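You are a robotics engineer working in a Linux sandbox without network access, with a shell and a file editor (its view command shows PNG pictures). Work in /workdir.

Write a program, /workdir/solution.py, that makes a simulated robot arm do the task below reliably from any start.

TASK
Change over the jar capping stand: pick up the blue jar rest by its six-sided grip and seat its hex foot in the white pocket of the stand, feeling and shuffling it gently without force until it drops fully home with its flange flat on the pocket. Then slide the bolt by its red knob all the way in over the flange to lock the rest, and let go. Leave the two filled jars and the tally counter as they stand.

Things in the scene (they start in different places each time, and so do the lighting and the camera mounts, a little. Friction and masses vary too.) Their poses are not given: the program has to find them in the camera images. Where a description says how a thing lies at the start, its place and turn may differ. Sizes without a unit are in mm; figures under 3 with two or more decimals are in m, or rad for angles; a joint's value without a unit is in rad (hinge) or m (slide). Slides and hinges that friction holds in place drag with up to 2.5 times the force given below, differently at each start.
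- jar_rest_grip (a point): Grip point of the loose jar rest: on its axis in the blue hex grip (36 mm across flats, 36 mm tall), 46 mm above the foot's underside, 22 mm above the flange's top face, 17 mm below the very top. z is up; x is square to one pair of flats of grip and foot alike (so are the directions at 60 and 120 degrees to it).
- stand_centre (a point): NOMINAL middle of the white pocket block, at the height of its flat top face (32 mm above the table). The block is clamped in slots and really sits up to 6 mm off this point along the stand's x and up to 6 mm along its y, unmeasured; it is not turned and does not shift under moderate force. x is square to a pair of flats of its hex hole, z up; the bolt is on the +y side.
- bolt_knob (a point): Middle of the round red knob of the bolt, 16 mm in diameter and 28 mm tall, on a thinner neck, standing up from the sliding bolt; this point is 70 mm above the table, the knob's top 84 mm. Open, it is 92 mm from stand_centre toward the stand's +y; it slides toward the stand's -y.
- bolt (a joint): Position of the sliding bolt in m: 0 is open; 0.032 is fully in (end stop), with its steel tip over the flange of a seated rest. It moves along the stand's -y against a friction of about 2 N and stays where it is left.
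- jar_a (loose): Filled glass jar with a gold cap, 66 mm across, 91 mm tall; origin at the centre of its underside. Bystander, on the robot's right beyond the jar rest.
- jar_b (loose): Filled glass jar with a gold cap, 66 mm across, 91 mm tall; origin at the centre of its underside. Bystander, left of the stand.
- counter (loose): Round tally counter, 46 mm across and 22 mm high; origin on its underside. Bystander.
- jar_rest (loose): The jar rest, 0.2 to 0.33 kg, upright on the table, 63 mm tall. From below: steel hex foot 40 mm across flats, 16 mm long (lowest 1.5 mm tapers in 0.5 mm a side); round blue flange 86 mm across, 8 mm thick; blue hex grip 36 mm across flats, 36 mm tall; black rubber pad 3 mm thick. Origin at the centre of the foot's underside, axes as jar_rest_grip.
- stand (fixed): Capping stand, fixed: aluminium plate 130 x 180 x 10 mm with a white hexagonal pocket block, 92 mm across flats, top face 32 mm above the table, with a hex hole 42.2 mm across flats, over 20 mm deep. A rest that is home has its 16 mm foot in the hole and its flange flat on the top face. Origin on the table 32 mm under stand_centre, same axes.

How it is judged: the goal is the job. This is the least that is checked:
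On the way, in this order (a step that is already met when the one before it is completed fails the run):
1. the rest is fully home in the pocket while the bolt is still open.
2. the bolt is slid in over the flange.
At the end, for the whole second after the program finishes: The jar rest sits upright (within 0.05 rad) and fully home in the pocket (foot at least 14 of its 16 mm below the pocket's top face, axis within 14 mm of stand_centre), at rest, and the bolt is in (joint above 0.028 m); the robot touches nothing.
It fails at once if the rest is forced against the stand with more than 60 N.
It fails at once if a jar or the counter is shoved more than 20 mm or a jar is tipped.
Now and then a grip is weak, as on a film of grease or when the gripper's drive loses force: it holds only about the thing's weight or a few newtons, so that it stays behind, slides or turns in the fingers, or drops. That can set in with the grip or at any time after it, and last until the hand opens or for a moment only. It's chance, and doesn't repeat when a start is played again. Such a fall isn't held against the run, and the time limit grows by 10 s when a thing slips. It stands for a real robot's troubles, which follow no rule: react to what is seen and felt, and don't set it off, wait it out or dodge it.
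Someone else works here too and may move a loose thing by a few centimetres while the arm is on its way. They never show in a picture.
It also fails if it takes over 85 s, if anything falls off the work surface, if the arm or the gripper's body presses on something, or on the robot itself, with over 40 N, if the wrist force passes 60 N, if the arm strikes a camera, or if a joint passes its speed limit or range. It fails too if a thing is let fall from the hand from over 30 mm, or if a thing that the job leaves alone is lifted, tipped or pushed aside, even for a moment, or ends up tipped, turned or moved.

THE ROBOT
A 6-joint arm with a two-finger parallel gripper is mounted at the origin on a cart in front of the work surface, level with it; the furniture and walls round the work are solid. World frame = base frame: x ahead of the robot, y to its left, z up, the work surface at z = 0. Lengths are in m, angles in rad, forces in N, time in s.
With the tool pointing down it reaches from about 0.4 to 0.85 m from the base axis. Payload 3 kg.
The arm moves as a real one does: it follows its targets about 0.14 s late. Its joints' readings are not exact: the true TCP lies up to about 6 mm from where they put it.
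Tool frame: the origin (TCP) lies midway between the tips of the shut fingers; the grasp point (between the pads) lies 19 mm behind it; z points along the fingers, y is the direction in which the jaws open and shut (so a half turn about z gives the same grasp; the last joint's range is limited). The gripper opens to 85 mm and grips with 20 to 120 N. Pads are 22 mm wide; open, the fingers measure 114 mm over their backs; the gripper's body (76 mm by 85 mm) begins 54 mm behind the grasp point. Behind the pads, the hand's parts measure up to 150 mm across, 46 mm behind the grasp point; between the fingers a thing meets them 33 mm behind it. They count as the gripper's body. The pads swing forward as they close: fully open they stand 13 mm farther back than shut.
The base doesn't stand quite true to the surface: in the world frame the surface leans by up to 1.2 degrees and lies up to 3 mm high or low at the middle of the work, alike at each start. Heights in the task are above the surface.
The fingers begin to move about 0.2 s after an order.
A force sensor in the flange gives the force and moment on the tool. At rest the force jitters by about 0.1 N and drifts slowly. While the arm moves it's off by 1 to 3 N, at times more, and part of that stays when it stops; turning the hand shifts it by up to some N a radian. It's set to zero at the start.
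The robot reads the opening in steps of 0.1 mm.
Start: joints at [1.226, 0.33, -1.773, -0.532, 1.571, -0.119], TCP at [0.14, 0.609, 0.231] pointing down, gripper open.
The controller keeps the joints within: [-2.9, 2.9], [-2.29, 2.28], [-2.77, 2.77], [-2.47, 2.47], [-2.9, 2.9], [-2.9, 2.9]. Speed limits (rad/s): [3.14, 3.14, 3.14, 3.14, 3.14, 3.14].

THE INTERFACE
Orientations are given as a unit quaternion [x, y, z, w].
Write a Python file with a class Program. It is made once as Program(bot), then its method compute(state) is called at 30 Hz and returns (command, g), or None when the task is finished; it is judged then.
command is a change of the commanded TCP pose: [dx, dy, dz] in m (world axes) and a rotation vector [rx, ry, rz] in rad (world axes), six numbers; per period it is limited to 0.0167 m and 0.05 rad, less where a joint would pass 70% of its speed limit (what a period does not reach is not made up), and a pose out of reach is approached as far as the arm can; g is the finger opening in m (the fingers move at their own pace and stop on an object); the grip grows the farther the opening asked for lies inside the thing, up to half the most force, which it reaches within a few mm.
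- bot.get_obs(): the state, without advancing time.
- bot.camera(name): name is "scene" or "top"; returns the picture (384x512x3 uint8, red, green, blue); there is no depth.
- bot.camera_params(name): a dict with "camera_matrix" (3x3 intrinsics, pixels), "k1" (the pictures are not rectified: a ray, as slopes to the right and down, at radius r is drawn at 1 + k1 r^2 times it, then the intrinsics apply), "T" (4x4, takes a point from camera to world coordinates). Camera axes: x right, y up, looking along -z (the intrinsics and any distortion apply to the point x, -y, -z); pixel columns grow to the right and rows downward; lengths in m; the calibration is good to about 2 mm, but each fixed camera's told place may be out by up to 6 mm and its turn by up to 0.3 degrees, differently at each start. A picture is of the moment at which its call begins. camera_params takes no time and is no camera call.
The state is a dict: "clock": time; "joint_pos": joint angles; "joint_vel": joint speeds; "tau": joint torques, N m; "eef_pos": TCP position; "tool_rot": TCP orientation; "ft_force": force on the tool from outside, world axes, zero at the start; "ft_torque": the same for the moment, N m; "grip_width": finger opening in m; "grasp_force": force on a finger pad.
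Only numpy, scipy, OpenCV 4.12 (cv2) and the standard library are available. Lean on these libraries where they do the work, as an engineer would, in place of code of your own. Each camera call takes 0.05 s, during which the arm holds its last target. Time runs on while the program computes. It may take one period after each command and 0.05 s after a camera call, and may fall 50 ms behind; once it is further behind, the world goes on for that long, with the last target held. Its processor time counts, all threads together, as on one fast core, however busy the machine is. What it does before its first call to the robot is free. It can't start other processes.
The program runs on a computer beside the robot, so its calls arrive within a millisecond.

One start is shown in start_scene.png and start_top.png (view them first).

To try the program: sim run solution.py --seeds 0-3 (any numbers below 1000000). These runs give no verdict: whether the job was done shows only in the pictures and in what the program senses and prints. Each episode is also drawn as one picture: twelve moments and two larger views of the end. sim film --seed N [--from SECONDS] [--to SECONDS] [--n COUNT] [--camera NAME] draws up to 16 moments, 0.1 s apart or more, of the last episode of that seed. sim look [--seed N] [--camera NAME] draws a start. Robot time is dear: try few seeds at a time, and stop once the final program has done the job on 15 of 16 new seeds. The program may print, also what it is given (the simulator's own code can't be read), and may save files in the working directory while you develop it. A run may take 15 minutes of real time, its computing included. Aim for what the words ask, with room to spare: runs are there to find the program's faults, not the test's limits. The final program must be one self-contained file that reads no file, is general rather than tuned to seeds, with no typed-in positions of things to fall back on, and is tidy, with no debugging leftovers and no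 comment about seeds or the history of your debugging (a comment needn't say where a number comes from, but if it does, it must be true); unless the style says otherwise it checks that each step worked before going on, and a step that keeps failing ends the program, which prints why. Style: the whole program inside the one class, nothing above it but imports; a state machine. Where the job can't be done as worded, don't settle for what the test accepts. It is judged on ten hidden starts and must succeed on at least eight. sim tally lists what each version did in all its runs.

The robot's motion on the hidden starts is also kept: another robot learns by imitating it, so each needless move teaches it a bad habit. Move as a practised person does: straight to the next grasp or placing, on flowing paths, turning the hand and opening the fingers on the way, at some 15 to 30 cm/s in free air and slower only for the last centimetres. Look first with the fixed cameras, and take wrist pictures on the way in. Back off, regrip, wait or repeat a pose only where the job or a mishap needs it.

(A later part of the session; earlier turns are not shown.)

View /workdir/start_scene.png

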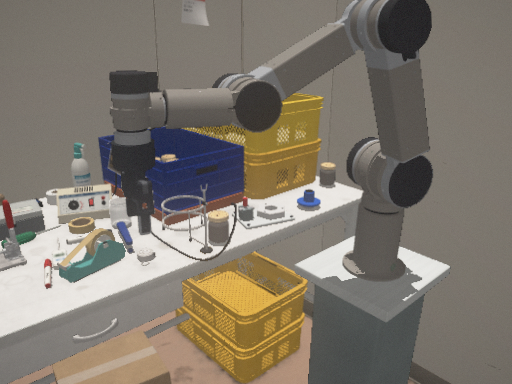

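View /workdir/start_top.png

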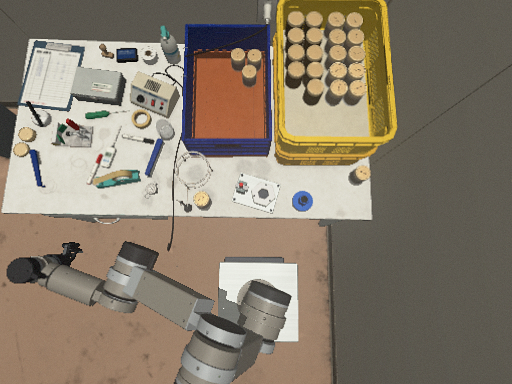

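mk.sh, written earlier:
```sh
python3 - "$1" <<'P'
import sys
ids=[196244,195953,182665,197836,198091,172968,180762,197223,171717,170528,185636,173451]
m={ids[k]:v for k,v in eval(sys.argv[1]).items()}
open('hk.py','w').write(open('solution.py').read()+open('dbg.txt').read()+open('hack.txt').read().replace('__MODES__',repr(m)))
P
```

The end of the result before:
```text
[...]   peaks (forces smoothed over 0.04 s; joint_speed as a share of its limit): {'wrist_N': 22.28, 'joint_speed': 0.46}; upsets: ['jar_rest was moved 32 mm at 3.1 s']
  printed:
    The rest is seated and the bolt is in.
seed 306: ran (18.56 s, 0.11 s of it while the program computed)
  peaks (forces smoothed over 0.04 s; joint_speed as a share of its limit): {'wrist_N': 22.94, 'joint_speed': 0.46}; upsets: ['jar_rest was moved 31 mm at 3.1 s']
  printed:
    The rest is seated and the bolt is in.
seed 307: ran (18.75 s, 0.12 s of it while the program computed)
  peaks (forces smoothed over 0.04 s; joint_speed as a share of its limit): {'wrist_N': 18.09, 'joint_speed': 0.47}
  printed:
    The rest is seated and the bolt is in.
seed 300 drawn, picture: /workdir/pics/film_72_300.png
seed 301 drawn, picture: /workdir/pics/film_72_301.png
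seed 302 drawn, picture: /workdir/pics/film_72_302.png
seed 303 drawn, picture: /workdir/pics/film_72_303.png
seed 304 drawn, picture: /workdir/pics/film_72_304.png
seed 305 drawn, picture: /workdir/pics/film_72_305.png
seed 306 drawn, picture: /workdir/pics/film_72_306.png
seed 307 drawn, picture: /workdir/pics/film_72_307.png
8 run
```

View /workdir/pics/film_72_304.png

View /workdir/pics/film_72_301.png

```bash
cd /workdir && sed -n 338,690p solution.py
```

```bash
cd /workdir && cat dbg.txt; cat pl.py; cat pm.py; cat edlib.py; cat mk.sh; cat hk.py
```

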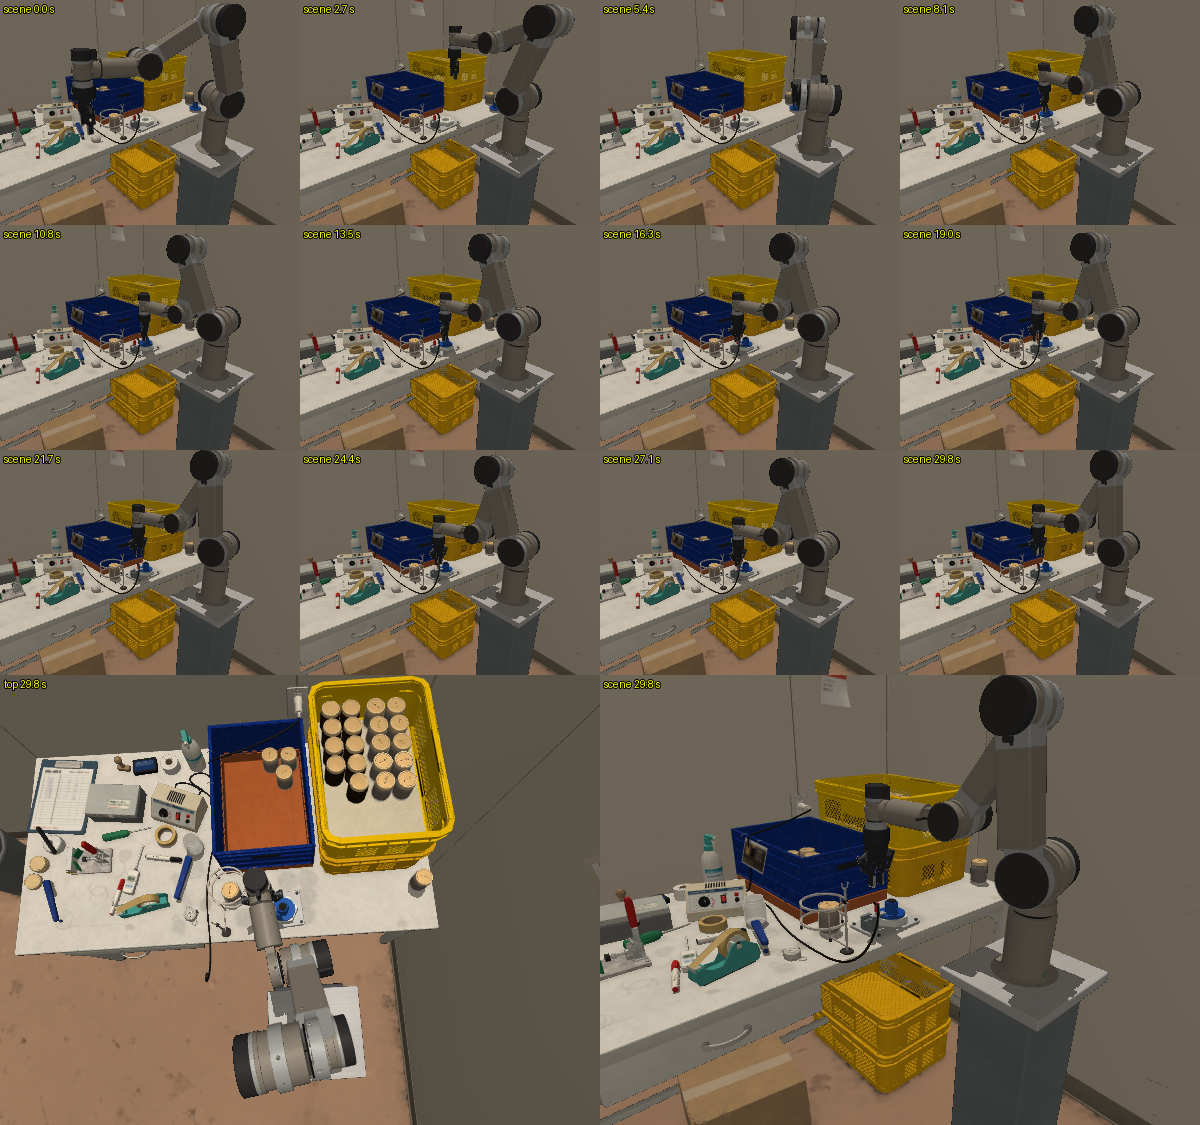

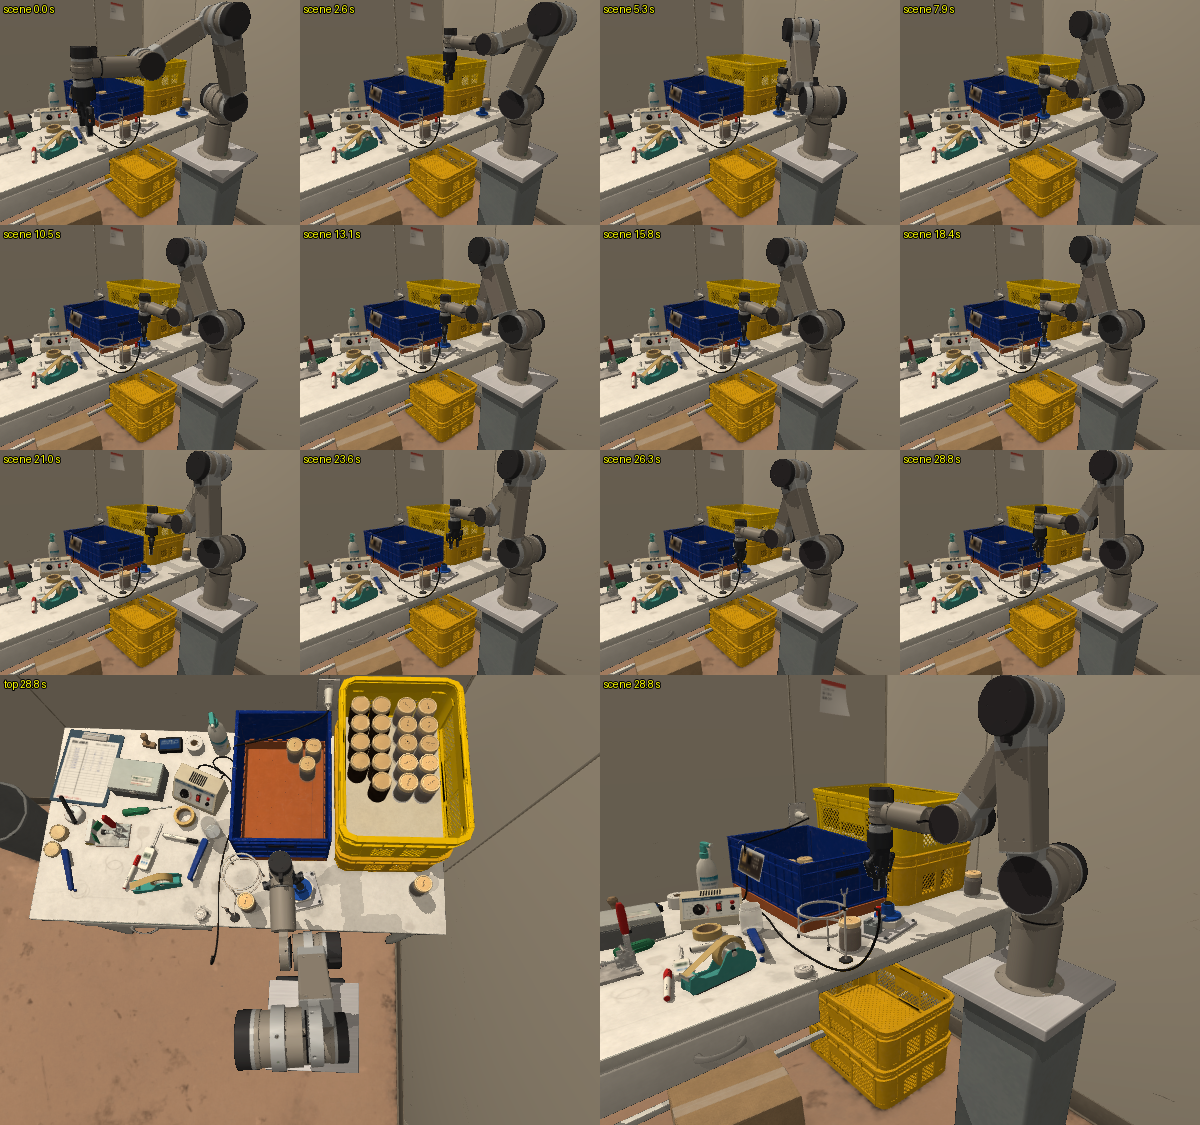

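```text
        return np.stack([centre[..., :1] + cos * x - sin * y, centre[..., 1:2] + sin * x + cos * y,
                         np.full_like(cos * x, self.SCREW_HEIGHT)], -1)

    def find_stand(self, top):
        """Finds a red knob beside a dark hole within four screws; the screws give the turn."""
        dots = self.dark_dots(top)
        holes = self.find_discs(self.shade(top), self.HOLE_FLATS / 2, 0.4, self.POCKET_TOP)
        best_score, best = 2.0, None
        for blob in self.blobs(self.redness(top) > 60, 4, 40):
            knob = self.unproject("top", blob, self.KNOB_HEIGHT + 0.008)
            for hole in holes:
                span = (knob - hole)[:2]
                if abs(np.linalg.norm(span) - self.KNOB_OPEN) > 0.016:
                    continue
                shifts, turns = self.grid(0.006, 0.006, 0.0015), np.linspace(-0.16, 0.16, 17)
                yaws = np.repeat(np.arctan2(-span[0], span[1]) + turns, len(shifts))
                centres = (knob[:2] + np.tile(shifts, (len(turns), 1))
                           + self.KNOB_OPEN * np.c_[np.sin(yaws), -np.cos(yaws)])
                pixels = self.project("top", self.screw_places(centres, yaws))
                scores = np.sqrt(self.sample(dots, pixels)).sum(axis=1)
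                if scores.max() > best_score:
                    best_score, best = scores.max(), (pixels[scores.argmax()], hole)
        if best is None:
            return False
        pixels, hole = best
        screws = self.unproject("top", self.centre_on_dots(dots, pixels), self.SCREW_HEIGHT)
        model = self.screw_places(np.zeros(2), 0.0)
        turn = Rotation.align_vectors(screws - screws.mean(axis=0), model - model.mean(axis=0))[0]
        self.stand_yaw = turn.as_rotvec()[2]
        self.stand_centre = screws.mean(axis=0) - turn.apply(model.mean(axis=0))
        self.bolt_way = self.heading(self.stand_yaw - np.pi / 2)
        self.knob = self.at_height(self.stand_centre - self.KNOB_OPEN * self.bolt_way, self.KNOB_HEIGHT)
        self.hole = self.fit_hole(top, hole)
        return True

    def fit_hole(self, top, guess):
        offsets, colours = self.top_patch(top, guess, 0.031)
        normals = self.hex_normals(self.stand_yaw)
        grey = colours.mean(axis=1)
        # Capped at the dimmer part of the rim, so that a shadow's edge does not pull the fit.
        grey = np.minimum(grey, np.percentile(grey[np.linalg.norm(offsets, axis=1) > 0.027], 25))

        def residuals(shift):
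            dark = self.coverage(((offsets - shift) @ normals).max(axis=1) - self.HOLE_FLATS / 2)
            return self.misfit(np.c_[dark, 1 - dark], grey)

        return guess + np.r_[least_squares(residuals, [0, 0], x_scale=0.001, loss="soft_l1", f_scale=8).x, 0]

    def match_cameras(self, scene):
        """The pixel shift between where the scene camera sees the stand and where it should.

        The screws and the knob give it roughly, then the two screws in plain view finely.
        """
        dots = self.dark_dots(scene)
        screws = self.screw_places(self.stand_centre, self.stand_yaw)
        pixels = self.project("scene", screws)
        shifts = self.grid(7, 7, 0.5)[:, None]
        scores = (np.minimum(self.sample(dots, pixels + shifts), 0.5).sum(axis=1)
                  + 0.4 * self.knob_match(scene, self.knob, shifts))
        rough = shifts[scores.argmax(), 0]
        near = pixels[np.linalg.norm(screws - self.cameras["scene"]["place"], axis=1).argsort()[:2]]
        seen = self.centre_on_dots(dots, near + rough)
        good = (self.sample(dots, seen) > 0.2) & (np.linalg.norm(seen - near - rough, axis=1) < 1.2)
        return (seen - near)[good].mean(axis=0) if good.any() else rough

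    def knob_match(self, scene, places, shifts):
        """How red the scene picture is over a knob at each of the places, or each of the shifts."""
        side = np.cross(self.UP, self.knob - self.cameras["scene"]["place"])
        face = self.grid(0.007, 0.010, 0.002) @ np.array([side / np.linalg.norm(side), self.UP])
        red = np.clip((self.redness(scene) - 0.35 * scene[..., 0]) / 20, 0, 1)
        return self.sample(red, self.project("scene", places + face) + shifts).mean(axis=1)

    def flange_shift(self, camera, image, foot, lean, expected, reach):
        """How many pixels the flange's outline lies off that of a rest with its foot at foot.

        Looks within reach pixels of the expected shift; None if too little of it shows.
        """
        angles = np.linspace(0, 2 * np.pi, 120, endpoint=False)
        ring = self.FLANGE_RADIUS * np.c_[np.cos(angles), np.sin(angles), 0 * angles]
        rims = foot + lean.apply(np.r_[ring + self.FOOT * self.UP, ring + self.FLANGE_TOP * self.UP])
        hull = cv2.convexHull(self.project(camera, rims).astype(np.float32))[:, 0]
        hull = np.r_[hull, hull[:1]]
        run = np.r_[0, np.cumsum(np.linalg.norm(np.diff(hull, axis=0), axis=1))]
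        stations = np.linspace(0, run[-1], 60, endpoint=False)
        outline = np.stack([np.interp(stations, run, axis) for axis in hull.T], 1)
        normals = (np.roll(outline, -1, 0) - np.roll(outline, 1, 0))[:, ::-1] * [1, -1]
        normals /= np.linalg.norm(normals, axis=1, keepdims=True)

        blue = self.blueness(image)
        mask = np.clip((blue - 10) / 40, 0, 1)
        shifts = expected + self.grid(*reach)[:, None]
        scores = (self.sample(mask, outline + shifts - 1.3 * normals)
                  - self.sample(mask, outline + shifts + 1.3 * normals)).mean(axis=1)
        shift = shifts[scores.argmax(), 0]

        # This mix of the channels is much the same on lit and on shaded blue.
        tone = 0.3 * image[..., 2] - image[..., 0]
        for _ in range(8):
            across = outline + shift + np.array([-1.2, 0, 1.2])[:, None, None] * normals
            blue_in, _, blue_out = self.sample(blue, across)
            inner, edge, outer = self.sample(tone, across)
            errors = 1.5 * (edge - (inner + outer) / 2) / np.maximum(inner - outer, 1)
            usable = (blue_in > 30) & (blue_out < 0.5 * blue_in) & (inner - outer > 25)
            weights = usable / (1 + (errors / 0.35) ** 2)
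            support = (normals * weights[:, None]).T @ normals
            shift = shift + np.linalg.solve(support + 0.5 * np.eye(2), normals.T @ (weights * errors))
        return shift if scores.max() > 0.4 and np.linalg.eigvalsh(support)[0] > 2.0 else None

    def disc_scores(self, values, radius):
        """For each pixel of the top picture, how a disc of this real radius stands out there."""
        camera = self.cameras["top"]
        radius *= camera["camera_matrix"][0, 0] / np.linalg.norm(camera["place"] - self.BENCH_PIVOT)
        rings = np.linalg.norm(self.grid(15, 15), axis=1).reshape(31, 31) - radius
        inner, outer = np.abs(rings + 2) < 1, np.abs(rings - 2) < 1
        return cv2.filter2D(values, -1, inner / inner.sum() - outer / outer.sum())

    def find_discs(self, values, radius, contrast, height):
        """The places of all discs at a known height that stand out in the top picture."""
        scores = self.disc_scores(values, radius)
        peaks = (scores > contrast) & (scores == cv2.dilate(scores, np.ones((9, 9))))
        return np.array([self.unproject("top", pixel, height) for pixel in self.blobs(peaks, 1, 20)]).reshape(-1, 3)

    def flange_pixel(self, top):
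        """The middle of the blue flange in the top picture, or None."""
        scores = self.disc_scores(np.clip((self.blueness(top) - 10) / 40, 0, 1), self.FLANGE_RADIUS)
        _, score, _, pixel = cv2.minMaxLoc(scores)
        if score < 0.7:
            return None
        middle = self.unproject("top", pixel, self.FLANGE_TOP)
        shift = self.flange_shift("top", top, self.at_height(middle, 0), Rotation.identity(), 0, (2, 2))
        return None if shift is None else pixel + shift

    def grip_pose(self, top, middle):
        """Fits a drawing of the hex grip, its pad and its shadow to the top picture.

        middle is the centre of the flange's top face. Gives the flats' yaw and the axis's slope.
        """
        offsets, colours = self.top_patch(top, middle, 0.037)
        sight = self.cameras["top"]["place"] - middle
        parallax = -sight[:2] / sight[2]
        tall, taller = self.GRIP_TOP - self.FLANGE_TOP, self.REST_TOP - self.FLANGE_TOP
        black = colours[:, 2] - colours[:, 0] < 15
        if black.sum() < 12:
            return None
        rise = np.median(offsets[black], axis=0) / taller

        def swept_hex(points, sweep, normals):
            way = sweep / (np.linalg.norm(sweep) + 1e-9)
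            ends = (points @ normals - np.maximum(sweep @ normals, 0)[..., None, :]).max(axis=-1)
            half_width = np.abs(way @ normals).max(axis=-1)[..., None] * self.GRIP_FLATS / np.sqrt(3)
            return self.coverage(np.maximum(ends - self.GRIP_FLATS / 2,
                                            np.abs(points @ [-way[1], way[0]]) - half_width))

        def residuals(yaw, shadow, rise, shift):
            points, normals = offsets - shift, self.hex_normals(yaw)
            pad = self.coverage(self.distance_to_segment(points, tall * rise, (taller - tall) * rise)
                                - self.PAD_RADIUS)
            face = self.coverage(((points - tall * rise) @ normals).max(axis=-1) - self.GRIP_FLATS / 2)
            body = swept_hex(points, tall * rise, normals)
            sides = np.maximum(body - face, 0)
            shade = np.maximum(swept_hex(points, shadow, normals) - body, 0)
            across = points @ [-rise[1], rise[0]] / 0.005
            regions = np.broadcast_arrays(pad, sides, sides * across, shade, 1.0)
            return self.misfit(np.stack(regions, -1), colours[:, 1:])

        yaws = np.radians(np.arange(0, 60, 5))
        shadows = [length * self.heading(a)[:2] for length in (0.006, 0.014, 0.026, 0.045)
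                   for a in np.radians(np.arange(0, 360, 30))]
        costs = np.array([(residuals(yaws, shadow, rise, 0) ** 2).sum(axis=(1, 2)) for shadow in shadows])
        i, j = np.unravel_index(costs.argmin(), costs.shape)
        fit = least_squares(lambda x: residuals(x[0], x[1:3], x[3:5], x[5:]).ravel(),
                            np.r_[yaws[j], shadows[i], rise, 0, 0], max_nfev=12,
                            x_scale=[0.05, 0.002, 0.002, 0.02, 0.02, 0.001, 0.001]).x
        return fit[0], fit[3:5] - parallax

    def find_rest(self, top, scene):
        """Finds the rest's foot, yaw and lean; it may stand on the table or on the stand."""
        pixel = self.flange_pixel(top)
        if pixel is None:
            return False
        middle = self.unproject("top", pixel, self.FLANGE_TOP)
        pose = self.grip_pose(top, middle)
        if pose is None:
            return False
        self.rest_yaw, slope = pose
        raised = self.over_stand(middle, 0.03)
        self.rest_lean = self.leaning(slope if raised and np.linalg.norm(slope) > 0.08 else (0, 0))
        stem = self.rest_lean.apply(self.FLANGE_TOP * self.UP)
        shift = self.flange_shift("scene", scene, middle - stem, self.rest_lean, self.scene_shift,
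                                  (5, 15 if raised else 4))
        self.watched = self.rest_matched = shift is not None
        self.rest_shift = shift if self.watched and not raised else self.scene_shift
        if raised:
            rise = self.POCKET_TOP
            if self.watched:
                climb = (self.unproject("top", pixel, self.FLANGE_TOP + 0.01) - middle) / 0.01
                rise = (shift - self.scene_shift)[1] / (self.scene_jacobian(middle) @ climb)[1]
            middle = self.unproject("top", pixel, self.FLANGE_TOP + max(rise, 0.0))
        self.rest = middle - stem
        self.rest_doubt = 0.001
        return True

    def find_obstacles(self, top):
        """The outline on the table of the tall yellow crates, and the jars by their gold caps."""
        red, green, blue = cv2.split(top)
        yellow = (green - blue > 35) & (red > green - 8)
        outlines = cv2.findContours(yellow.astype(np.uint8), cv2.RETR_EXTERNAL, cv2.CHAIN_APPROX_NONE)[0]
        crates = [outline for outline in outlines if cv2.contourArea(outline) > 1500]
        self.crates = np.concatenate([np.empty((0, 3))] + [self.unproject("top", c[:, 0], 0.0) for c in crates])
        gold = np.clip(green - blue, 0, 50) * (red > green - 8)
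        crate_area = cv2.fillPoly(np.zeros(gold.shape, np.uint8), crates, 1)
        gold[(crate_area > 0) & (blue < 0.5 * red)] = 0
        self.jars = self.find_discs(gold, self.JAR_RADIUS, 24, self.JAR_HEIGHT)

    def knob_place(self, scene):
        """How far in the scene camera sees the knob along the bolt's way, or None."""
        travels = np.arange(-0.006, self.BOLT_TRAVEL + 0.0065, 0.0005)
        scores = self.knob_match(scene, self.knob + travels[:, None, None] * self.bolt_way, self.scene_shift)
        return travels[scores > 0.9 * scores.max()].mean() if scores.max() > 0.2 else None

    def over_stand(self, point, margin):
        local = Rotation.from_euler("z", -self.stand_yaw).apply(point - self.stand_centre)[:2]
        reach = self.SCREWS.max(axis=0) - self.SCREWS.mean(axis=0) + 0.01 + margin
        return bool(np.all(np.abs(local - self.SCREWS.mean(axis=0)) < reach))

    def seen_home(self, tolerance=0.004):
        """Whether the scene camera sees the flange down on the pocket."""
        shift = self.flange_shift("scene", self.picture("scene"), self.hole - self.FOOT * self.UP,
                                  Rotation.identity(), self.scene_shift, (4, 7))
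        if shift is None:
            return False
        aside, above = (shift - self.scene_shift) / self.scene_jacobian(self.hole)[1, 2]
        return abs(aside) < tolerance + 0.002 and abs(above) < tolerance

    # ------------------------------------------------------------------ states: picking up

    def survey(self):
        top, scene = self.picture("top"), self.picture("scene")
        if not self.find_stand(top):
            self.may_retry("the stand is not to be seen")
            return
        self.scene_shift = self.match_cameras(scene)
        if not self.find_rest(top, scene):
            self.may_retry("the rest is not to be seen")
            return
        self.find_obstacles(top)
        # The foot slides toward the flat that faces the scene camera, so that the error
        # across the slide, which matters most, is the one that this camera sees best.
        self.slide_angle = self.jaw_angle = self.stand_yaw + 2 * np.pi / 3
        self.slide_way = self.heading(self.slide_angle)
        self.now = self.bot.get_obs()["clock"]
        self.begin_reach()

    def best_jaw_angle(self):
        """Of the grip's three pairs of flats, one with room for the hand and little turning."""
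        def cost(angle):
            way = self.heading(angle)
            knuckles, fingers = ((self.rest - half * way, 2 * half * way) for half in (0.056, 0.048))
            room = min(self.distance_to_segment(self.crates, *knuckles).min(initial=1) - 0.027,
                       self.distance_to_segment(self.jars, *fingers).min(initial=1) - 0.016 - self.JAR_RADIUS,
                       self.distance_to_segment(self.knob, *fingers) - 0.016 - self.KNOB_WIDTH)
            return abs(angle - self.jaw_angle) + 150 * max(0.0, 0.022 - room)

        nearest = self.slide_angle + (self.rest_yaw - self.slide_angle + np.pi / 6) % (np.pi / 3) - np.pi / 6
        return min(nearest + np.array([-1, 0, 1]) * np.pi / 3, key=cost)

    def begin_reach(self):
        axis = self.rest_lean.apply(self.UP)
        goal = self.rest + self.arm_offset + self.HOLD_HEIGHT * axis
        distance = np.linalg.norm((goal - self.target)[:2])
        points = []
        if distance > 0.5:
            for share in np.linspace(0.2, 1 - 0.27 / distance, 3):
                point = (self.target + share * (goal - self.target))[:2]
                points.append(self.at_height(point * max(1, self.NEAREST_REACH / np.linalg.norm(point)),
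                                             self.TRAVEL_HEIGHT))
        headroom = np.clip(self.target[2] - goal[2] - 0.03, 0.03, 0.13)
        points += [goal + headroom * axis, goal + 0.4 * headroom * axis, goal]
        self.jaw_angle = self.best_jaw_angle()
        self.plan(points, self.rest_lean * self.hand_down(self.jaw_angle),
                  creep=(0.02, 0.05 if self.watched else 0.02), turning=(0, 0.8 if distance > 0.2 else 0.5))
        self.opening = self.WIDE
        self.enter("reach")

    def reach(self):
        """Flies to the rest, watching it on the way in, in case it is moved."""
        above = self.tcp[2] - self.rest[2] - self.REST_TOP > 0.015
        near = np.linalg.norm(self.tcp - self.rest) < 0.2
        if near and above and self.now - self.last_picture > 0.2 and self.watch_rest():
            self.begin_reach()
        if above:
            self.tare()
        elif self.force[2] > 5:
            self.recoil()
            if self.may_retry("a finger landed on something"):
                self.begin_stand_clear()
            return
        if self.arrived(0.005):
            self.begin_grip()

    def watch_rest(self):
        """Looks at the rest from the side; true if it has moved or gone out of sight."""
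        shift = self.flange_shift("scene", self.picture("scene"), self.rest, self.rest_lean,
                                  self.rest_shift, (18, 8))
        was_watched, self.watched = self.watched, shift is not None
        if not self.watched:
            return was_watched
        jacobian = self.scene_jacobian(self.rest + self.FLANGE_TOP * self.UP)
        move = np.linalg.solve(jacobian[:, :2], shift - self.rest_shift)
        if np.linalg.norm(move) < (0.005 if self.rest_matched else 0.012):
            return False
        self.rest = self.rest + np.r_[move, 0]
        self.rest_doubt = 0.003 if self.rest_matched else 0.008
        return True

    def begin_grip(self):
        self.hemmed_in = self.over_stand(self.rest, 0.03)
        self.opening = self.GRIP_FLATS + (0.026 if self.hemmed_in else -0.012)
        self.enter("grip")

    def grip(self):
        """Closes on the hex; the opening tells whether the pads lie on its flats.

        A rest that lies on the stand may not be free to move, so there the fingers close
        slowly and the hand gives way.
        """
        if self.hemmed_in:
            self.glide(self.give_way(self.force))
            if self.opening > self.GRIP_FLATS - 0.012:
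                self.opening -= 0.02 * self.PERIOD
                self.since = self.now - 0.4
        on_flats = self.holding() and self.width < self.GRIP_FLATS - 0.0004
        if self.elapsed() > 0.45 and on_flats and self.squeeze > 45:
            if not self.hemmed_in and np.linalg.norm(self.tcp - self.sent) > 0.0025:
                self.sent = self.target = self.tcp    # the arm has fallen short of a command
            self.note_hold()
            self.begin_carry()
        elif self.elapsed() > 0.9:
            self.mend_grip()

    def mend_grip(self):
        """Regrips on the spot if the grip is only weak or askew; otherwise takes a new look."""
        if self.holding() and self.squeeze <= 45 and self.width < self.GRIP_FLATS + 0.001:
            if self.may_retry("the grip is weak"):
                self.begin_reopen()
        elif self.may_retry("the fingers did not close on the flats"):
            if self.holding() and self.twists and not self.hemmed_in:
                # The opening tells how far askew the hex is, but not which way.
                corners = self.GRIP_FLATS / np.cos(np.pi / 6)
                askew = np.pi / 6 - np.arccos(min(1.0, (self.width + self.PAD_GIVE) / corners))
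                self.rest_yaw = self.jaw_angle = self.jaw_angle + self.twists.pop() * askew
                self.begin_reopen()
            else:
```

```text

import pickle
Base=Program
class Program(Base):
    def __init__(s,bot):
        s.log=[];s.pics=[];s.ev=[];s.key=int(bot.camera_params('top')['T'][0,3]*1e6);super().__init__(bot)
    def enter(s,n):
        s.ev.append('%s %.1f'%(n,s.now));super().enter(n)
        if n=='release':
            print('seat err (slide,side,z)',np.round([(s.foot()-s.hole)@s.slide_way*1e3,(s.foot()-s.hole)@np.cross(s.UP,s.slide_way)*1e3,s.foot()[2]*1e3-16],1),'corr',np.round(s.correction*1e3,1),'w %.1f'%(s.width*1e3))
        if n=='let_go': print('bolt travel %.1f'%((s.tcp-s.knob-s.arm_offset)@s.bolt_way*1e3),'w %.1f sq %.0f'%(s.width*1e3,s.squeeze))
    def find_rest(s,a,b):
        r=super().find_rest(a,b)
        if r and s.now>1: print('found rel hole',np.round((s.rest-s.hole*[1,1,0])*1e3,1),'lean',np.round(np.degrees(s.rest_lean.as_rotvec()),1),'yaw rel %.0f'%((np.degrees(s.rest_yaw-s.stand_yaw)+30)%60-30),s.watched)
        return r
    def flange_shift(s,c,im,foot,lean,e,reach):
        r=super().flange_shift(c,im,foot,lean,e,reach)
        if reach==(4,7): s.ev.append('[home %s]'%(None if r is None else np.round((r-e)/s.scene_jacobian(s.hole)[1,2]*1e3,1)))
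        return r
    def picture(s,n):
        st=s.bot.get_obs();im=super().picture(n);s.pics.append((n,s.state,st,im.astype(np.uint8)));return im
    def compute(s,st):
        tag=s.state
        if tag=='finished': r=s.tail(st)
        else:
            s.hack(st);r=super().compute(st)
            if r is None and tag=='withdraw': s.enter('finished');s.plan([s.target+[-.01,-.17,.03]],s.target_rot);r=s.tail(st)
            elif r is not None and s.now<getattr(s,'loose',0): r=r[0],s.loose_w
        s.log.append(dict(st,eef_pos=s.to_bench(st['eef_pos']),tag=tag,cmd=s.sent.copy(),f=s.force.copy(),foot=s.foot()-s.hole if hasattr(s,'hold') else np.zeros(3),way=getattr(s,'slide_way',s.UP)))
        if r is None:
            pk={}
            for l in s.log:
                if l['tag'] not in('survey','reach','carry'):pk[l['tag']]=max(pk.get(l['tag'],0),round(float(np.linalg.norm(l['f']))))
            print(s.key,' '.join(s.ev));print(pk)
            pickle.dump(dict(log=s.log,pics=s.pics,P=s.cameras,info={k:v for k,v in vars(s).items() if isinstance(v,(np.ndarray,float))}),open('/workdir/data/r_%d.pkl'%s.key,'wb'))
        return r
    def hack(s,st): pass
    def tail(s,st):
        s.sense(st)
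        if not s.arrived(.003): return s.command(),s.opening
        def kn(im):
            uv=np.round(s.project('top',s.knob+.016*s.bolt_way))+s.grid(9,9);w=np.clip(s.sample(s.redness(im.astype(np.float32)),uv)-30,0,None);return s.unproject('top',w@uv/w.sum(),.080)
        top=s.picture('top');px=s.flange_pixel(top)
        print('TRUTH bolt %.1f'%((kn(top)-s.knob)@s.bolt_way*1e3),'rest',None if px is None else np.round((s.unproject('top',px,.04)-s.hole)[:2]*1e3,1),'scene',s.knob_place(s.picture('scene')))
TAIL=True
import pickle,sys,numpy as np
np.set_printoptions(precision=1,suppress=True,linewidth=200,floatmode='fixed')
d=pickle.load(open('data/r_%s.pkl'%sys.argv[1],'rb'));k=int(sys.argv[2]);tags=sys.argv[3:]
from scipy.spatial.transform import Rotation as R
for l in d['log'][::k]:
    w=l['way'];M=np.array([w,np.cross([0,0,1],w),[0,0,1]])
    if not tags or l['tag'] in tags:print('%.2f %-7s'%(l['clock'],l['tag']),l['eef_pos']*1e3,'foot',M@l['foot']*1e3,'lead',M@(l['cmd']-l['eef_pos'])*1e3,'F',M@l['f'],'tilt %.1f'%np.degrees(np.arccos(-R.from_quat(l['tool_rot']).as_matrix()[2,2])),'%.1f %.1f'%(l['grip_width']*1e3,l['grasp_force']))
from common import *
import sys
rows=[]
for k in sys.argv[1:]:
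    d=pickle.load(open('data/r_%s.pkl'%k,'rb'));t=[]
    for n,tag,st,im in d['pics']:
        if tag in('reach','survey','withdraw','finished'):continue
        u,v=np.round(proj(d['P'][n],d['info']['hole']+[0,-.02,.01])).astype(int);a=cv2.resize(im[v-28:v+28,u-32:u+32,::-1],None,fx=5,fy=5,interpolation=cv2.INTER_CUBIC)
        cv2.putText(a,'%s %s %.1f'%(k,tag,st['clock']),(0,14),0,.5,(0,0,255));t.append(a)
    t=t[:6];t+=[0*t[0]]*(6-len(t));rows.append(np.hstack(t))
cv2.imwrite('z.png',np.vstack(rows))
s=open('solution.py').read()
def rep(a,b):
    global s
    assert s.count(a)==1,(s.count(a),a);s=s.replace(a,b)
def sec(a,b,new):
    global s
    i=s.index(a);j=s.index(b,i) if b else len(s);s=s[:i]+new+s[j:]
def save(): open('solution.py','w').write(s)
python3 - "$1" <<'P'
import sys
ids=[196244,195953,182665,197836,198091,172968,180762,197223,171717,170528,185636,173451]
m={ids[k]:v for k,v in eval(sys.argv[1]).items()}
open('hk.py','w').write(open('solution.py').read()+open('dbg.txt').read()+open('hack.txt').read().replace('__MODES__',repr(m)))
P
import cv2
import numpy as np
from scipy.interpolate import BSpline
from scipy.optimize import least_squares
from scipy.spatial.transform import Rotation


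class Program:
    """Seats the jar rest in the capping stand and locks it with the bolt.

    A state machine. Each state is a method run once a period; its begin_ method sets it up.

        survey > reach > grip > carry > lower > slide > sink > release
               > reach_knob > shoot > let_go > withdraw > finished

    The foot goes in as a person would put it in: leaning a little, one edge dips into the
    hole, slides to the far wall, and the rest is straightened as it sinks.
    After a mishap the states back_out, reopen and stand_clear lead back into that line.
    All is reckoned in a frame that is level with the bench; units are m, rad, N and s.
    """

    # The rest; heights from the underside of its foot
    FOOT = 0.016
    FLANGE_TOP = 0.024
    FLANGE_RADIUS = 0.043
    GRIP_TOP = 0.060
    GRIP_FLATS = 0.036
    REST_TOP = 0.063
    PAD_RADIUS = 0.0145

    # The stand; places from its nominal centre, heights from the table
    POCKET_TOP = 0.032
    HOLE_FLATS = 0.0422
    SCREWS = np.array([[0.055, 0.105], [0.055, -0.055], [-0.055, -0.055], [-0.055, 0.105]])
    SCREW_HEIGHT = 0.012
    KNOB_OPEN = 0.092
    KNOB_HEIGHT = 0.070
    KNOB_WIDTH = 0.016
    BOLT_TRAVEL = 0.032

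    JAR_RADIUS = 0.033
    JAR_HEIGHT = 0.091

    # The bench against the robot's base, measured by touch and by the cameras
    BENCH_LEAN = Rotation.from_rotvec([0.0, 0.021, 0.0])
    BENCH_PIVOT = np.array([0.45, 0.0, 0.0])

    # How the work is done
    PERIOD = 1 / 30
    HOLD_HEIGHT = 0.038       # fingertips above the foot's underside
    TRAVEL_HEIGHT = 0.28      # fingertips above the clutter on the bench
    NEAREST_REACH = 0.44
    CARRY_CLEARANCE = 0.022
    LEAN = np.radians(7.0)
    LEAD_IN = 0.009           # the leaning foot is lowered this far short of the hole
    WIDE = 0.080
    PAD_GIVE = 0.0014         # the opening reads this much less than a firmly gripped thing
    MAX_TRIES = 4
    TIME_LIMIT = 80.0

    UP = np.array([0.0, 0.0, 1.0])

    def __init__(self, bot):
        self.bot = bot
        self.cameras = {name: dict(bot.camera_params(name)) for name in ("top", "scene")}
        for camera in self.cameras.values():
            camera["place"] = self.to_bench(camera["T"][:3, 3])
            camera["axes"] = self.BENCH_LEAN.inv().as_matrix() @ camera["T"][:3, :3]
        self.forces = []
        self.zero = np.zeros(3)
        self.sense(bot.get_obs())
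        self.target, self.target_rot = self.tcp, self.tcp_rot
        self.sent, self.sent_rot = self.tcp, self.tcp_rot
        self.velocity = np.zeros(3)
        self.opening = self.WIDE
        self.arm_offset = np.zeros(3)     # the arm's reading less the cameras', at the stand
        self.last_picture = self.now
        self.tries = {}
        self.twists = [-1, 1]
        self.enter("survey")

    def compute(self, state):
        self.sense(state)
        if self.now > self.TIME_LIMIT:
            self.give_up("out of time while in state " + self.state)
        if self.state != "finished":
            getattr(self, self.state)()
        if self.state == "finished":
            return None
        return self.command(), self.opening

    # ------------------------------------------------------------------ machinery

    def enter(self, state):
        self.state, self.since = state, self.now

    def elapsed(self):
        return self.now - self.since

    def give_up(self, why):
        print("Stopped: " + why)
        self.enter("finished")

    def may_retry(self, why):
        """Counts a mishap; ends the program when the same one keeps happening."""
        self.tries[why] = self.tries.get(why, 0) + 1
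        if self.tries[why] >= self.MAX_TRIES:
            self.give_up("%s, %d times" % (why, self.tries[why]))
            return False
        print("%.1f s: %s; trying again" % (self.now, why))
        return True

    def sense(self, obs):
        self.now = obs["clock"]
        self.tcp = self.to_bench(obs["eef_pos"])
        self.tcp_rot = self.BENCH_LEAN.inv() * Rotation.from_quat(obs["tool_rot"])
        self.width = obs["grip_width"]
        self.squeeze = obs["grasp_force"]
        self.forces = self.forces[-7:] + [self.BENCH_LEAN.inv().apply(obs["ft_force"])]
        self.force = np.mean(self.forces[-2:], axis=0) - self.zero

    def tare(self):
        self.zero = np.median(self.forces, axis=0)
        self.force = np.mean(self.forces[-2:], axis=0) - self.zero

    def picture(self, camera):
        """Takes a picture; self.tcp is then the hand's place in it."""
        self.sense(self.bot.get_obs())
        image = self.bot.camera(camera).astype(np.float32)
        self.now = self.last_picture = self.bot.get_obs()["clock"]
        return image

    def command(self):
        """The step from the pose last sent toward the target, small enough to be made in full.

        Near the base the joints turn fastest for a vertical step, so that is kept shorter.
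        """
        most = np.array([0.015, 0.015, 0.009])
        step = most * self.limit((self.target - self.sent) / most, 1.0)
        turn = self.limit((self.target_rot * self.sent_rot.inv()).as_rotvec(), 0.04)
        self.sent = self.sent + step
        self.sent_rot = Rotation.from_rotvec(turn) * self.sent_rot
        return self.BENCH_LEAN.apply([step, turn]).ravel()

    # ------------------------------------------------------------------ geometry

    def to_bench(self, point):
        return self.BENCH_LEAN.inv().apply(point - self.BENCH_PIVOT) + self.BENCH_PIVOT

    @staticmethod
    def limit(vector, length):
        return vector * min(1.0, length / (np.linalg.norm(vector) + 1e-12))

    @staticmethod
    def heading(angle):
        return np.array([np.cos(angle), np.sin(angle), 0.0])

    @staticmethod
    def at_height(point, height):
        return np.array([point[0], point[1], height])

    @staticmethod
    def leaning(slope):
        """The rotation that tips the vertical over by the given slope in x and y."""
        return Rotation.from_rotvec(np.arctan([-slope[1], slope[0], 0.0]))

    @staticmethod
    def hand_down(jaw_angle):
        """The hand pointing down, its jaws closing along the given heading."""
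        return Rotation.from_euler("xz", [np.pi, jaw_angle - np.pi / 2])

    @staticmethod
    def distance_to_segment(points, start, span):
        """Distances in the plane from points to the segment from start to start + span."""
        offsets, span = points[..., :2] - start[:2], span[:2]
        along = np.clip(offsets @ span / (span @ span + 1e-12), 0, 1)
        return np.linalg.norm(offsets - along[..., None] * span, axis=-1)

    @staticmethod
    def hex_normals(yaw):
        angles = np.asarray(yaw)[..., None] + np.arange(6) * np.pi / 3
        return np.stack([np.cos(angles), np.sin(angles)], -2)

    # ------------------------------------------------------------------ motion

    def plan(self, points, rot, speed=0.3, creep=(0.0, 0.0), end_speed=0.0, turning=(0.0, 0.8)):
        """Plans a flowing path from the present target, guided by points and ending on the last.

        creep is (distance, speed) for the last stretch; the hand turns to rot between the two
        shares of the path given by turning.
        """
        start_speed = np.linalg.norm(self.velocity)
        lead = [self.target + 0.1 * self.velocity] if start_speed > 0.02 else []
        control = np.array([self.target, *lead, *points])
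        degree = min(2, len(control) - 1)
        knots = np.r_[[0] * degree, np.linspace(0, 1, len(control) - degree + 1), [1] * degree]
        self.path = BSpline(knots, control, degree)(np.linspace(0, 1, 160))
        steps = np.diff(self.path, axis=0)
        lengths = np.linalg.norm(steps, axis=1) + 1e-9
        run = np.r_[0, np.cumsum(lengths)]
        bend = np.linalg.norm(np.diff(steps / lengths[:, None], axis=0), axis=1) / lengths[1:]
        cap = np.r_[start_speed, np.minimum(speed, np.sqrt(0.6 / (bend + 1e-6))), end_speed]
        cap = np.where(run[-1] - run < creep[0], np.minimum(cap, creep[1]), cap)
        self.turn_from = self.target_rot
        self.turn = (rot * self.target_rot.inv()).as_rotvec()
        turn_run = np.array(turning) * run[-1]
        turn_speed = np.ptp(turn_run) * 0.8 / (np.linalg.norm(self.turn) + 1e-6)
        cap = np.where((run >= turn_run[0]) & (run <= turn_run[1]), np.minimum(cap, turn_speed), cap)
        gap = run[:, None] - run[None, :]
        speeds = np.sqrt((cap ** 2 + 2 * np.where(gap > 0, 0.6, -0.45) * gap).min(axis=1))
        self.path_times = np.r_[0, np.cumsum(2 * lengths / (speeds[1:] + speeds[:-1] + 1e-9))]
        self.turn_times = np.interp(turn_run, run, self.path_times)
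        self.path_start = self.now

    def follow(self):
        """Advances along the planned path; true once its end is commanded."""
        time = self.now - self.path_start + self.PERIOD
        here, ahead = (np.array([np.interp(t, self.path_times, axis) for axis in self.path.T])
                       for t in (time, time + self.PERIOD))
        self.target, self.velocity = here, (ahead - here) / self.PERIOD
        share = np.interp(time, self.turn_times, [0, 1])
        self.target_rot = Rotation.from_rotvec(share ** 2 * (3 - 2 * share) * self.turn) * self.turn_from
        return time >= self.path_times[-1]

    def arrived(self, within):
        late = self.now - self.path_start - self.path_times[-1]
        return self.follow() and (np.linalg.norm(self.tcp - self.target) < within or late > 0.6)

    def glide(self, velocity):
        self.velocity = velocity
        self.target = self.target + velocity * self.PERIOD

    def recoil(self, back=0.002):
        """Takes back the lead that the target has over the arm, to stop at once on a contact."""
        self.target = self.tcp - self.limit(self.target - self.tcp, back)
        self.velocity = np.zeros(3)

    @staticmethod
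    def press(speed, resistance, wanted):
        """A speed that dies away as the resistance reaches the wanted force, then reverses."""
        return speed * np.clip(1 - resistance / wanted, -1, 1)

    @staticmethod
    def give_way(force):
        """A speed that yields to a sideways force."""
< truncated lines 323-826 >
...s None:
            return False
        jacobian = self.scene_jacobian(foot + self.FLANGE_TOP * self.UP)
        surprise = shift - self.scene_shift
        spread = self.hand_spread - self.arm_spread
        effect, noise = jacobian @ spread, np.diag([0.25, 0.3]) ** 2
        if surprise @ np.linalg.solve(effect @ effect.T + noise, surprise) > 9:
            spread[2, -1] = 0.01     # it has slid in the fingers
            effect = jacobian @ spread
        estimate = effect.T @ np.linalg.solve(effect @ effect.T + noise, surprise)
        self.correction = spread @ estimate
        self.arm_offset = self.at_height(self.arm_spread @ estimate, 0.0)
        return True

    def begin_lower(self):
        speed = 0.04 if self.sight_foot() else 0.012
        self.tare()
        goal = self.lead_in_place(0.004)
        self.plan([self.at_height(goal, (goal[2] + self.target[2]) / 2), goal], self.seating_rot(self.LEAN),
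                  speed=speed, creep=(0.004, 0.015), end_speed=0.006)
        self.enter("lower")

    def lower(self):
        """Brings the leaning foot down to just above the pocket."""
        if self.dropped():
            return
        if self.force[2] > 5:
            self.recoil()
        elif not self.follow():
            if abs(self.force[2]) < 1.5:
                self.tare()
            return
        self.begin_feeling("slide")

    def begin_feeling(self, state):
        self.farthest, self.last_gain = -np.inf, self.now
        self.straightened = 0.0
        self.enter(state)

    def stalled(self, progress):
        if progress > self.farthest + 0.0005:
            self.farthest, self.last_gain = progress, self.now
        return self.now - self.last_gain > 1.8

    def slide(self):
        """Dips the low edge into the hole and slides it to the far wall until the foot drops in."""
        if self.dropped():
            return
        foot = self.foot() - self.hole
        if self.force[2] > 5 and foot[2] > 0.0035:
            # A touch this early means that the rest has slid down in the fingers.
            self.hold[2] += foot[2] - 0.001
        sideways = np.cross(self.UP, self.slide_way)
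        down = self.press(0.006, self.force[2], 8.0) if self.force[2] < 8 or self.force[2] > 16 else 0.0
        forward = self.press(0.008, -self.force @ self.slide_way - 0.3 * max(self.force[2], 0), 3.5)
        self.glide(forward * self.slide_way * (foot[2] < 0.005) - down * self.UP
                   + self.give_way(self.force @ sideways) * sideways)
        if foot[2] < -0.003:
            self.begin_feeling("sink")
        elif foot @ self.slide_way > 0.009 or self.stalled(foot @ self.slide_way - 2 * foot[2]):
            self.miss("the foot did not find the hole")

    def sink(self):
        """Lets the foot down the hole, straightening it, until the flange lies on the pocket."""
        if self.dropped():
            return
        depth = self.POCKET_TOP - self.foot()[2]
        self.straightened = min(1.0, self.straightened + self.PERIOD / 1.4)
        lean = self.LEAN * (1 + np.cos(np.pi * self.straightened)) / 2
        foot = self.target + self.target_rot.apply(self.hold)
        self.target_rot = self.seating_rot(lean)
        self.target = foot - self.target_rot.apply(self.hold)
        speed = np.interp(self.FOOT - self.FLANGE_RADIUS * lean - depth, [0.002, 0.004], [0.004, 0.008])
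        self.glide(np.r_[self.give_way(self.force[:2]), -self.press(speed, self.force[2], 10.0)])
        landed = lean < 0.01 and self.force[2] > 3.5 + 0.4 * np.linalg.norm(self.force[:2])
        if self.stalled(depth) or depth > self.FOOT + 0.004 or (landed and depth > self.FOOT - 0.003):
            self.recoil()
            if self.seen_home():
                self.opening = self.GRIP_FLATS + 0.014
                self.arm_offset = self.at_height(self.arm_offset + self.foot() - self.hole, 0.0)
                self.enter("release")
            else:
                self.miss("the foot did not go home")

    def release(self):
        if self.width > self.GRIP_FLATS + 0.004:
            self.begin_reach_knob()
        elif self.elapsed() > 2:
            self.give_up("the fingers do not open")

    # ------------------------------------------------------------------ states: locking

    def begin_reach_knob(self, travel=0.0):
        """Goes to straddle the knob, which stands travel along its way."""
        goal = self.knob + self.arm_offset + (travel + 0.006) * self.bolt_way - 0.005 * self.UP
        height = max(goal[2] + 0.05, self.target[2])
        self.plan([self.at_height(self.target, height), self.at_height(goal, height), goal],
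                  self.hand_down(self.stand_yaw + np.pi / 2), speed=0.2, creep=(0.012, 0.04), turning=(0.25, 0.8))
        self.opening = self.KNOB_WIDTH + np.interp(travel, [0, 0.02], [0.038, 0.022])
        self.seating_checked = False
        self.enter("reach_knob")

    def reach_knob(self):
        """Rises from the rest, checks on the way that it has stayed home, and straddles the knob."""
        if not self.seating_checked and self.elapsed() > 0.5:
            self.seating_checked = self.seen_home()
            if not self.seating_checked:
                self.rest = self.hole
                if self.may_retry("the rest is not home after letting go"):
                    self.begin_stand_clear()
                return
        if np.linalg.norm((self.tcp - self.path[-1])[:2]) > 0.02 or self.tcp[2] > self.path[-1, 2] + 0.03:
            self.tare()
        elif self.force[2] > 6:
            self.recoil()
            self.felt_stop = False
            self.begin_withdraw()
            return
        if self.arrived(0.005):
            self.tare()
            self.opening = self.KNOB_WIDTH - 0.0003
            self.enter("shoot")

    def shoot(self):
        """Pinches the knob lightly and slides it in until the end stop is felt."""
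        travel = (self.tcp - self.knob - self.arm_offset) @ self.bolt_way
        resistance = -self.force @ self.bolt_way
        sideways = np.cross(self.UP, self.bolt_way)
        speed = np.interp(travel, [0.012, 0.022], [0.035, 0.012]) * np.clip((self.elapsed() - 0.15) / 0.2, 0, 1)
        self.glide(speed * np.clip((13 - resistance) / 5, -1, 1) * self.bolt_way
                   + self.give_way(self.force @ sideways) * sideways + self.give_way(self.force[2]) / 2 * self.UP)
        stopped = resistance > 11 and self.elapsed() > 0.8
        if stopped or travel > self.BOLT_TRAVEL + 0.012 or self.elapsed() > 5:
            self.felt_stop = stopped and travel > self.BOLT_TRAVEL - 0.008
            self.recoil(0.001)
            self.opening = self.KNOB_WIDTH + 0.010
            self.enter("let_go")

    def let_go(self):
        if self.width > self.KNOB_WIDTH + 0.005:
            self.begin_withdraw()
        elif self.elapsed() > 2:
            self.give_up("the fingers do not open")

    def begin_withdraw(self):
        self.plan([self.tcp + 0.07 * self.UP], self.target_rot, speed=0.2)
        self.enter("withdraw")

    def withdraw(self):
        """Rises clear, then checks by eye that the bolt is in and the rest still home."""
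        if not self.arrived(0.005):
            return
        scene = self.picture("scene")
        travel = self.knob_place(scene)
        if travel is None:
            travel = self.BOLT_TRAVEL if self.felt_stop else 0.0
        if travel < self.BOLT_TRAVEL - (0.007 if self.felt_stop else 0.003):
            if self.may_retry("the bolt is not in"):
                self.begin_reach_knob(max(travel, 0.0))
        elif self.seen_home():
            print("The rest is seated and the bolt is in.")
            self.enter("finished")
        else:
            self.give_up("the bolt is in, but the rest is not seen to be home")

    # ------------------------------------------------------------------ states: recovering

    def miss(self, why):
        """After a first miss with this grip, backs out and aims afresh; after a second, regrips."""
        if not self.may_retry(why):
            return
        if self.backed_out or self.squeeze < 45:
            self.rest = self.at_height(self.foot(), 0.0)
            self.begin_stand_clear()
            return
        self.backed_out = True
        self.lead_in += 0.003
        self.arm_spread[:, 2:4] *= 3
        self.velocity = np.zeros(3)
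        self.plan([self.at_height(self.target, self.lead_in_place(0.014)[2])], self.target_rot, speed=0.04)
        self.enter("back_out")

    def back_out(self):
        if not self.dropped() and self.arrived(0.003):
            self.begin_lower()

    def begin_reopen(self):
        self.opening = self.WIDE
        self.velocity = np.zeros(3)
        self.enter("reopen")

    def reopen(self):
        """Opens the hand for a fresh grip on a rest that still stands under it."""
        if self.width > self.WIDE - 0.015:
            if self.tcp[2] < self.rest[2] + self.HOLD_HEIGHT + 0.006:
                self.target_rot = self.rest_lean * self.hand_down(self.jaw_angle)
                self.begin_grip()
            else:
                self.begin_reach()
        elif self.elapsed() > 2:
            self.give_up("the fingers do not open")

    def begin_stand_clear(self, side=None):
        """Opens the hand and takes it out of the top camera's view of the rest."""
        self.side = side or (1 if self.rest[1] < self.hole[1] - 0.12 else -1)
        goal = np.array([self.NEAREST_REACH, np.clip(self.rest[1] + self.side * 0.24, -0.35, self.knob[1]), 0.17])
        self.opening = self.WIDE
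        self.jaw_angle = self.slide_angle
        self.velocity = np.zeros(3)
        self.plan([self.at_height(self.target, goal[2]), goal], self.hand_down(np.pi / 2), turning=(0.3, 1))
        self.path_start += 0.35
        self.enter("stand_clear")

    def stand_clear(self):
        if not self.arrived(0.01):
            return
        top, scene = self.picture("top"), self.picture("scene")
        found = self.find_rest(top, scene)
        self.now = self.bot.get_obs()["clock"]
        if not found:
            if self.may_retry("the rest is not to be seen standing"):
                self.begin_stand_clear(-self.side)
        elif np.linalg.norm((self.rest - self.hole)[:2]) < 0.004 and self.seen_home():
            self.begin_reach_knob()
        else:
            self.begin_reach()

import pickle
Base=Program
class Program(Base):
    def __init__(s,bot):
        s.log=[];s.pics=[];s.ev=[];s.key=int(bot.camera_params('top')['T'][0,3]*1e6);super().__init__(bot)
    def enter(s,n):
        s.ev.append('%s %.1f'%(n,s.now));super().enter(n)
        if n=='release':
            print('seat err (slide,side,z)',np.round([(s.foot()-s.hole)@s.slide_way*1e3,(s.foot()-s.hole)@np.cross(s.UP,s.slide_way)*1e3,s.foot()[2]*1e3-16],1),'corr',np.round(s.correction*1e3,1),'w %.1f'%(s.width*1e3))
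        if n=='let_go': print('bolt travel %.1f'%((s.tcp-s.knob-s.arm_offset)@s.bolt_way*1e3),'w %.1f sq %.0f'%(s.width*1e3,s.squeeze))
    def find_rest(s,a,b):
        r=super().find_rest(a,b)
        if r and s.now>1: print('found rel hole',np.round((s.rest-s.hole*[1,1,0])*1e3,1),'lean',np.round(np.degrees(s.rest_lean.as_rotvec()),1),'yaw rel %.0f'%((np.degrees(s.rest_yaw-s.stand_yaw)+30)%60-30),s.watched)
        return r
    def flange_shift(s,c,im,foot,lean,e,reach):
        r=super().flange_shift(c,im,foot,lean,e,reach)
        if reach==(4,7): s.ev.append('[home %s]'%(None if r is None else np.round((r-e)/s.scene_jacobian(s.hole)[1,2]*1e3,1)))
        return r
    def picture(s,n):
        st=s.bot.get_obs();im=super().picture(n);s.pics.append((n,s.state,st,im.astype(np.uint8)));return im
    def compute(s,st):
        tag=s.state
        if tag=='finished': r=s.tail(st)
        else:
            s.hack(st);r=super().compute(st)
            if r is None and TAIL and hasattr(s,'knob'): s.enter('finished');s.plan([s.target+[-.01,-.17,.03]],s.target_rot);r=s.tail(st)
            elif r is not None and s.now<getattr(s,'loose',0): r=r[0],s.loose_w
        s.log.append(dict(st,eef_pos=s.to_bench(st['eef_pos']),tag=tag,cmd=s.sent.copy(),f=s.force.copy(),foot=s.foot()-s.hole if hasattr(s,'hold') else np.zeros(3),way=getattr(s,'slide_way',s.UP)))
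        if r is None:
            pk={}
            for l in s.log:
                if l['tag'] not in('survey','reach','carry'):pk[l['tag']]=max(pk.get(l['tag'],0),round(float(np.linalg.norm(l['f']))))
            print(s.key,' '.join(s.ev));print(pk)
            pickle.dump(dict(log=s.log,pics=s.pics,P=s.cameras,info={k:v for k,v in vars(s).items() if isinstance(v,(np.ndarray,float))}),open('/workdir/data/r_%d.pkl'%s.key,'wb'))
        return r
    def hack(s,st): pass
    def tail(s,st):
        s.sense(st)
        if not s.arrived(.003): return s.command(),s.opening
        def kn(im):
            uv=np.round(s.project('top',s.knob+.016*s.bolt_way))+s.grid(9,9);w=np.clip(s.sample(s.redness(im.astype(np.float32)),uv)-30,0,None);return s.unproject('top',w@uv/w.sum(),.080)
        top=s.picture('top');px=s.flange_pixel(top)
        print('TRUTH bolt %.1f'%((kn(top)-s.knob)@s.bolt_way*1e3),'rest',None if px is None else np.round((s.unproject('top',px,.04)-s.hole)[:2]*1e3,1),'scene',s.knob_place(s.picture('scene')))
TAIL=True
Dbg=Program
MODES={198091: 'blindx-18', 172968: 'yaw10', 180762: 'weak', 197223: 'blindy30'}
class Program(Dbg):
    done=False
    def best_jaw_angle(s):
        m=MODES.get(s.key,'')
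        return super().best_jaw_angle()+(np.radians(float(m[3:])) if m.startswith('yaw') and not s.tries else 0)
    def sight_foot(s):
        r=super().sight_foot();m=MODES.get(s.key,'')
        if m.startswith('side') and not s.tries: s.correction=s.correction+float(m[4:])*1e-3*np.cross(s.UP,s.slide_way)
        if m.startswith('fwd') and not s.tries: s.correction=s.correction-float(m[3:])*1e-3*s.slide_way
        return r
    def watch_rest(s):
        m=MODES.get(s.key,'')
        if m.startswith('blind') and not s.tries:
            s.last_picture=s.now
            if s.done: return False
            s.done=True;s.watched=False;s.rest=s.rest+float(m[6:])*1e-3*s.heading(s.jaw_angle+(np.pi/2 if m[5]=='x' else 0));return True
        return super().watch_rest()
    def hack(s,st):
        m=MODES.get(s.key,'')
        if m=='weak' and s.state=='grip' and not s.tries: s.loose=s.now+.05;s.loose_w=.0355
        if m=='weak' and s.state=='shoot' and not s.done and s.elapsed()>.7: s.done=True;s.since-=5
        if m=='dump' and s.state=='slide' and s.foot()[2]<.034 and not s.done:
            s.done=True;s.backed_out=True;s.miss('HACK dump')
        if s.done or not hasattr(s,'hold'): return
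        dist=np.linalg.norm((s.foot()-s.hole)[:2])
        if (m=='behind' and s.state=='carry') or (m.startswith('at') and s.state=='carry' and dist<float(m[2:])*1e-3) or (m==s.state and s.elapsed()>.1):
            s.done=True;s.loose=s.now+(.7 if m in('behind','slide','sink') else .4);s.loose_w=.039;print('HACK',m,s.now)
```

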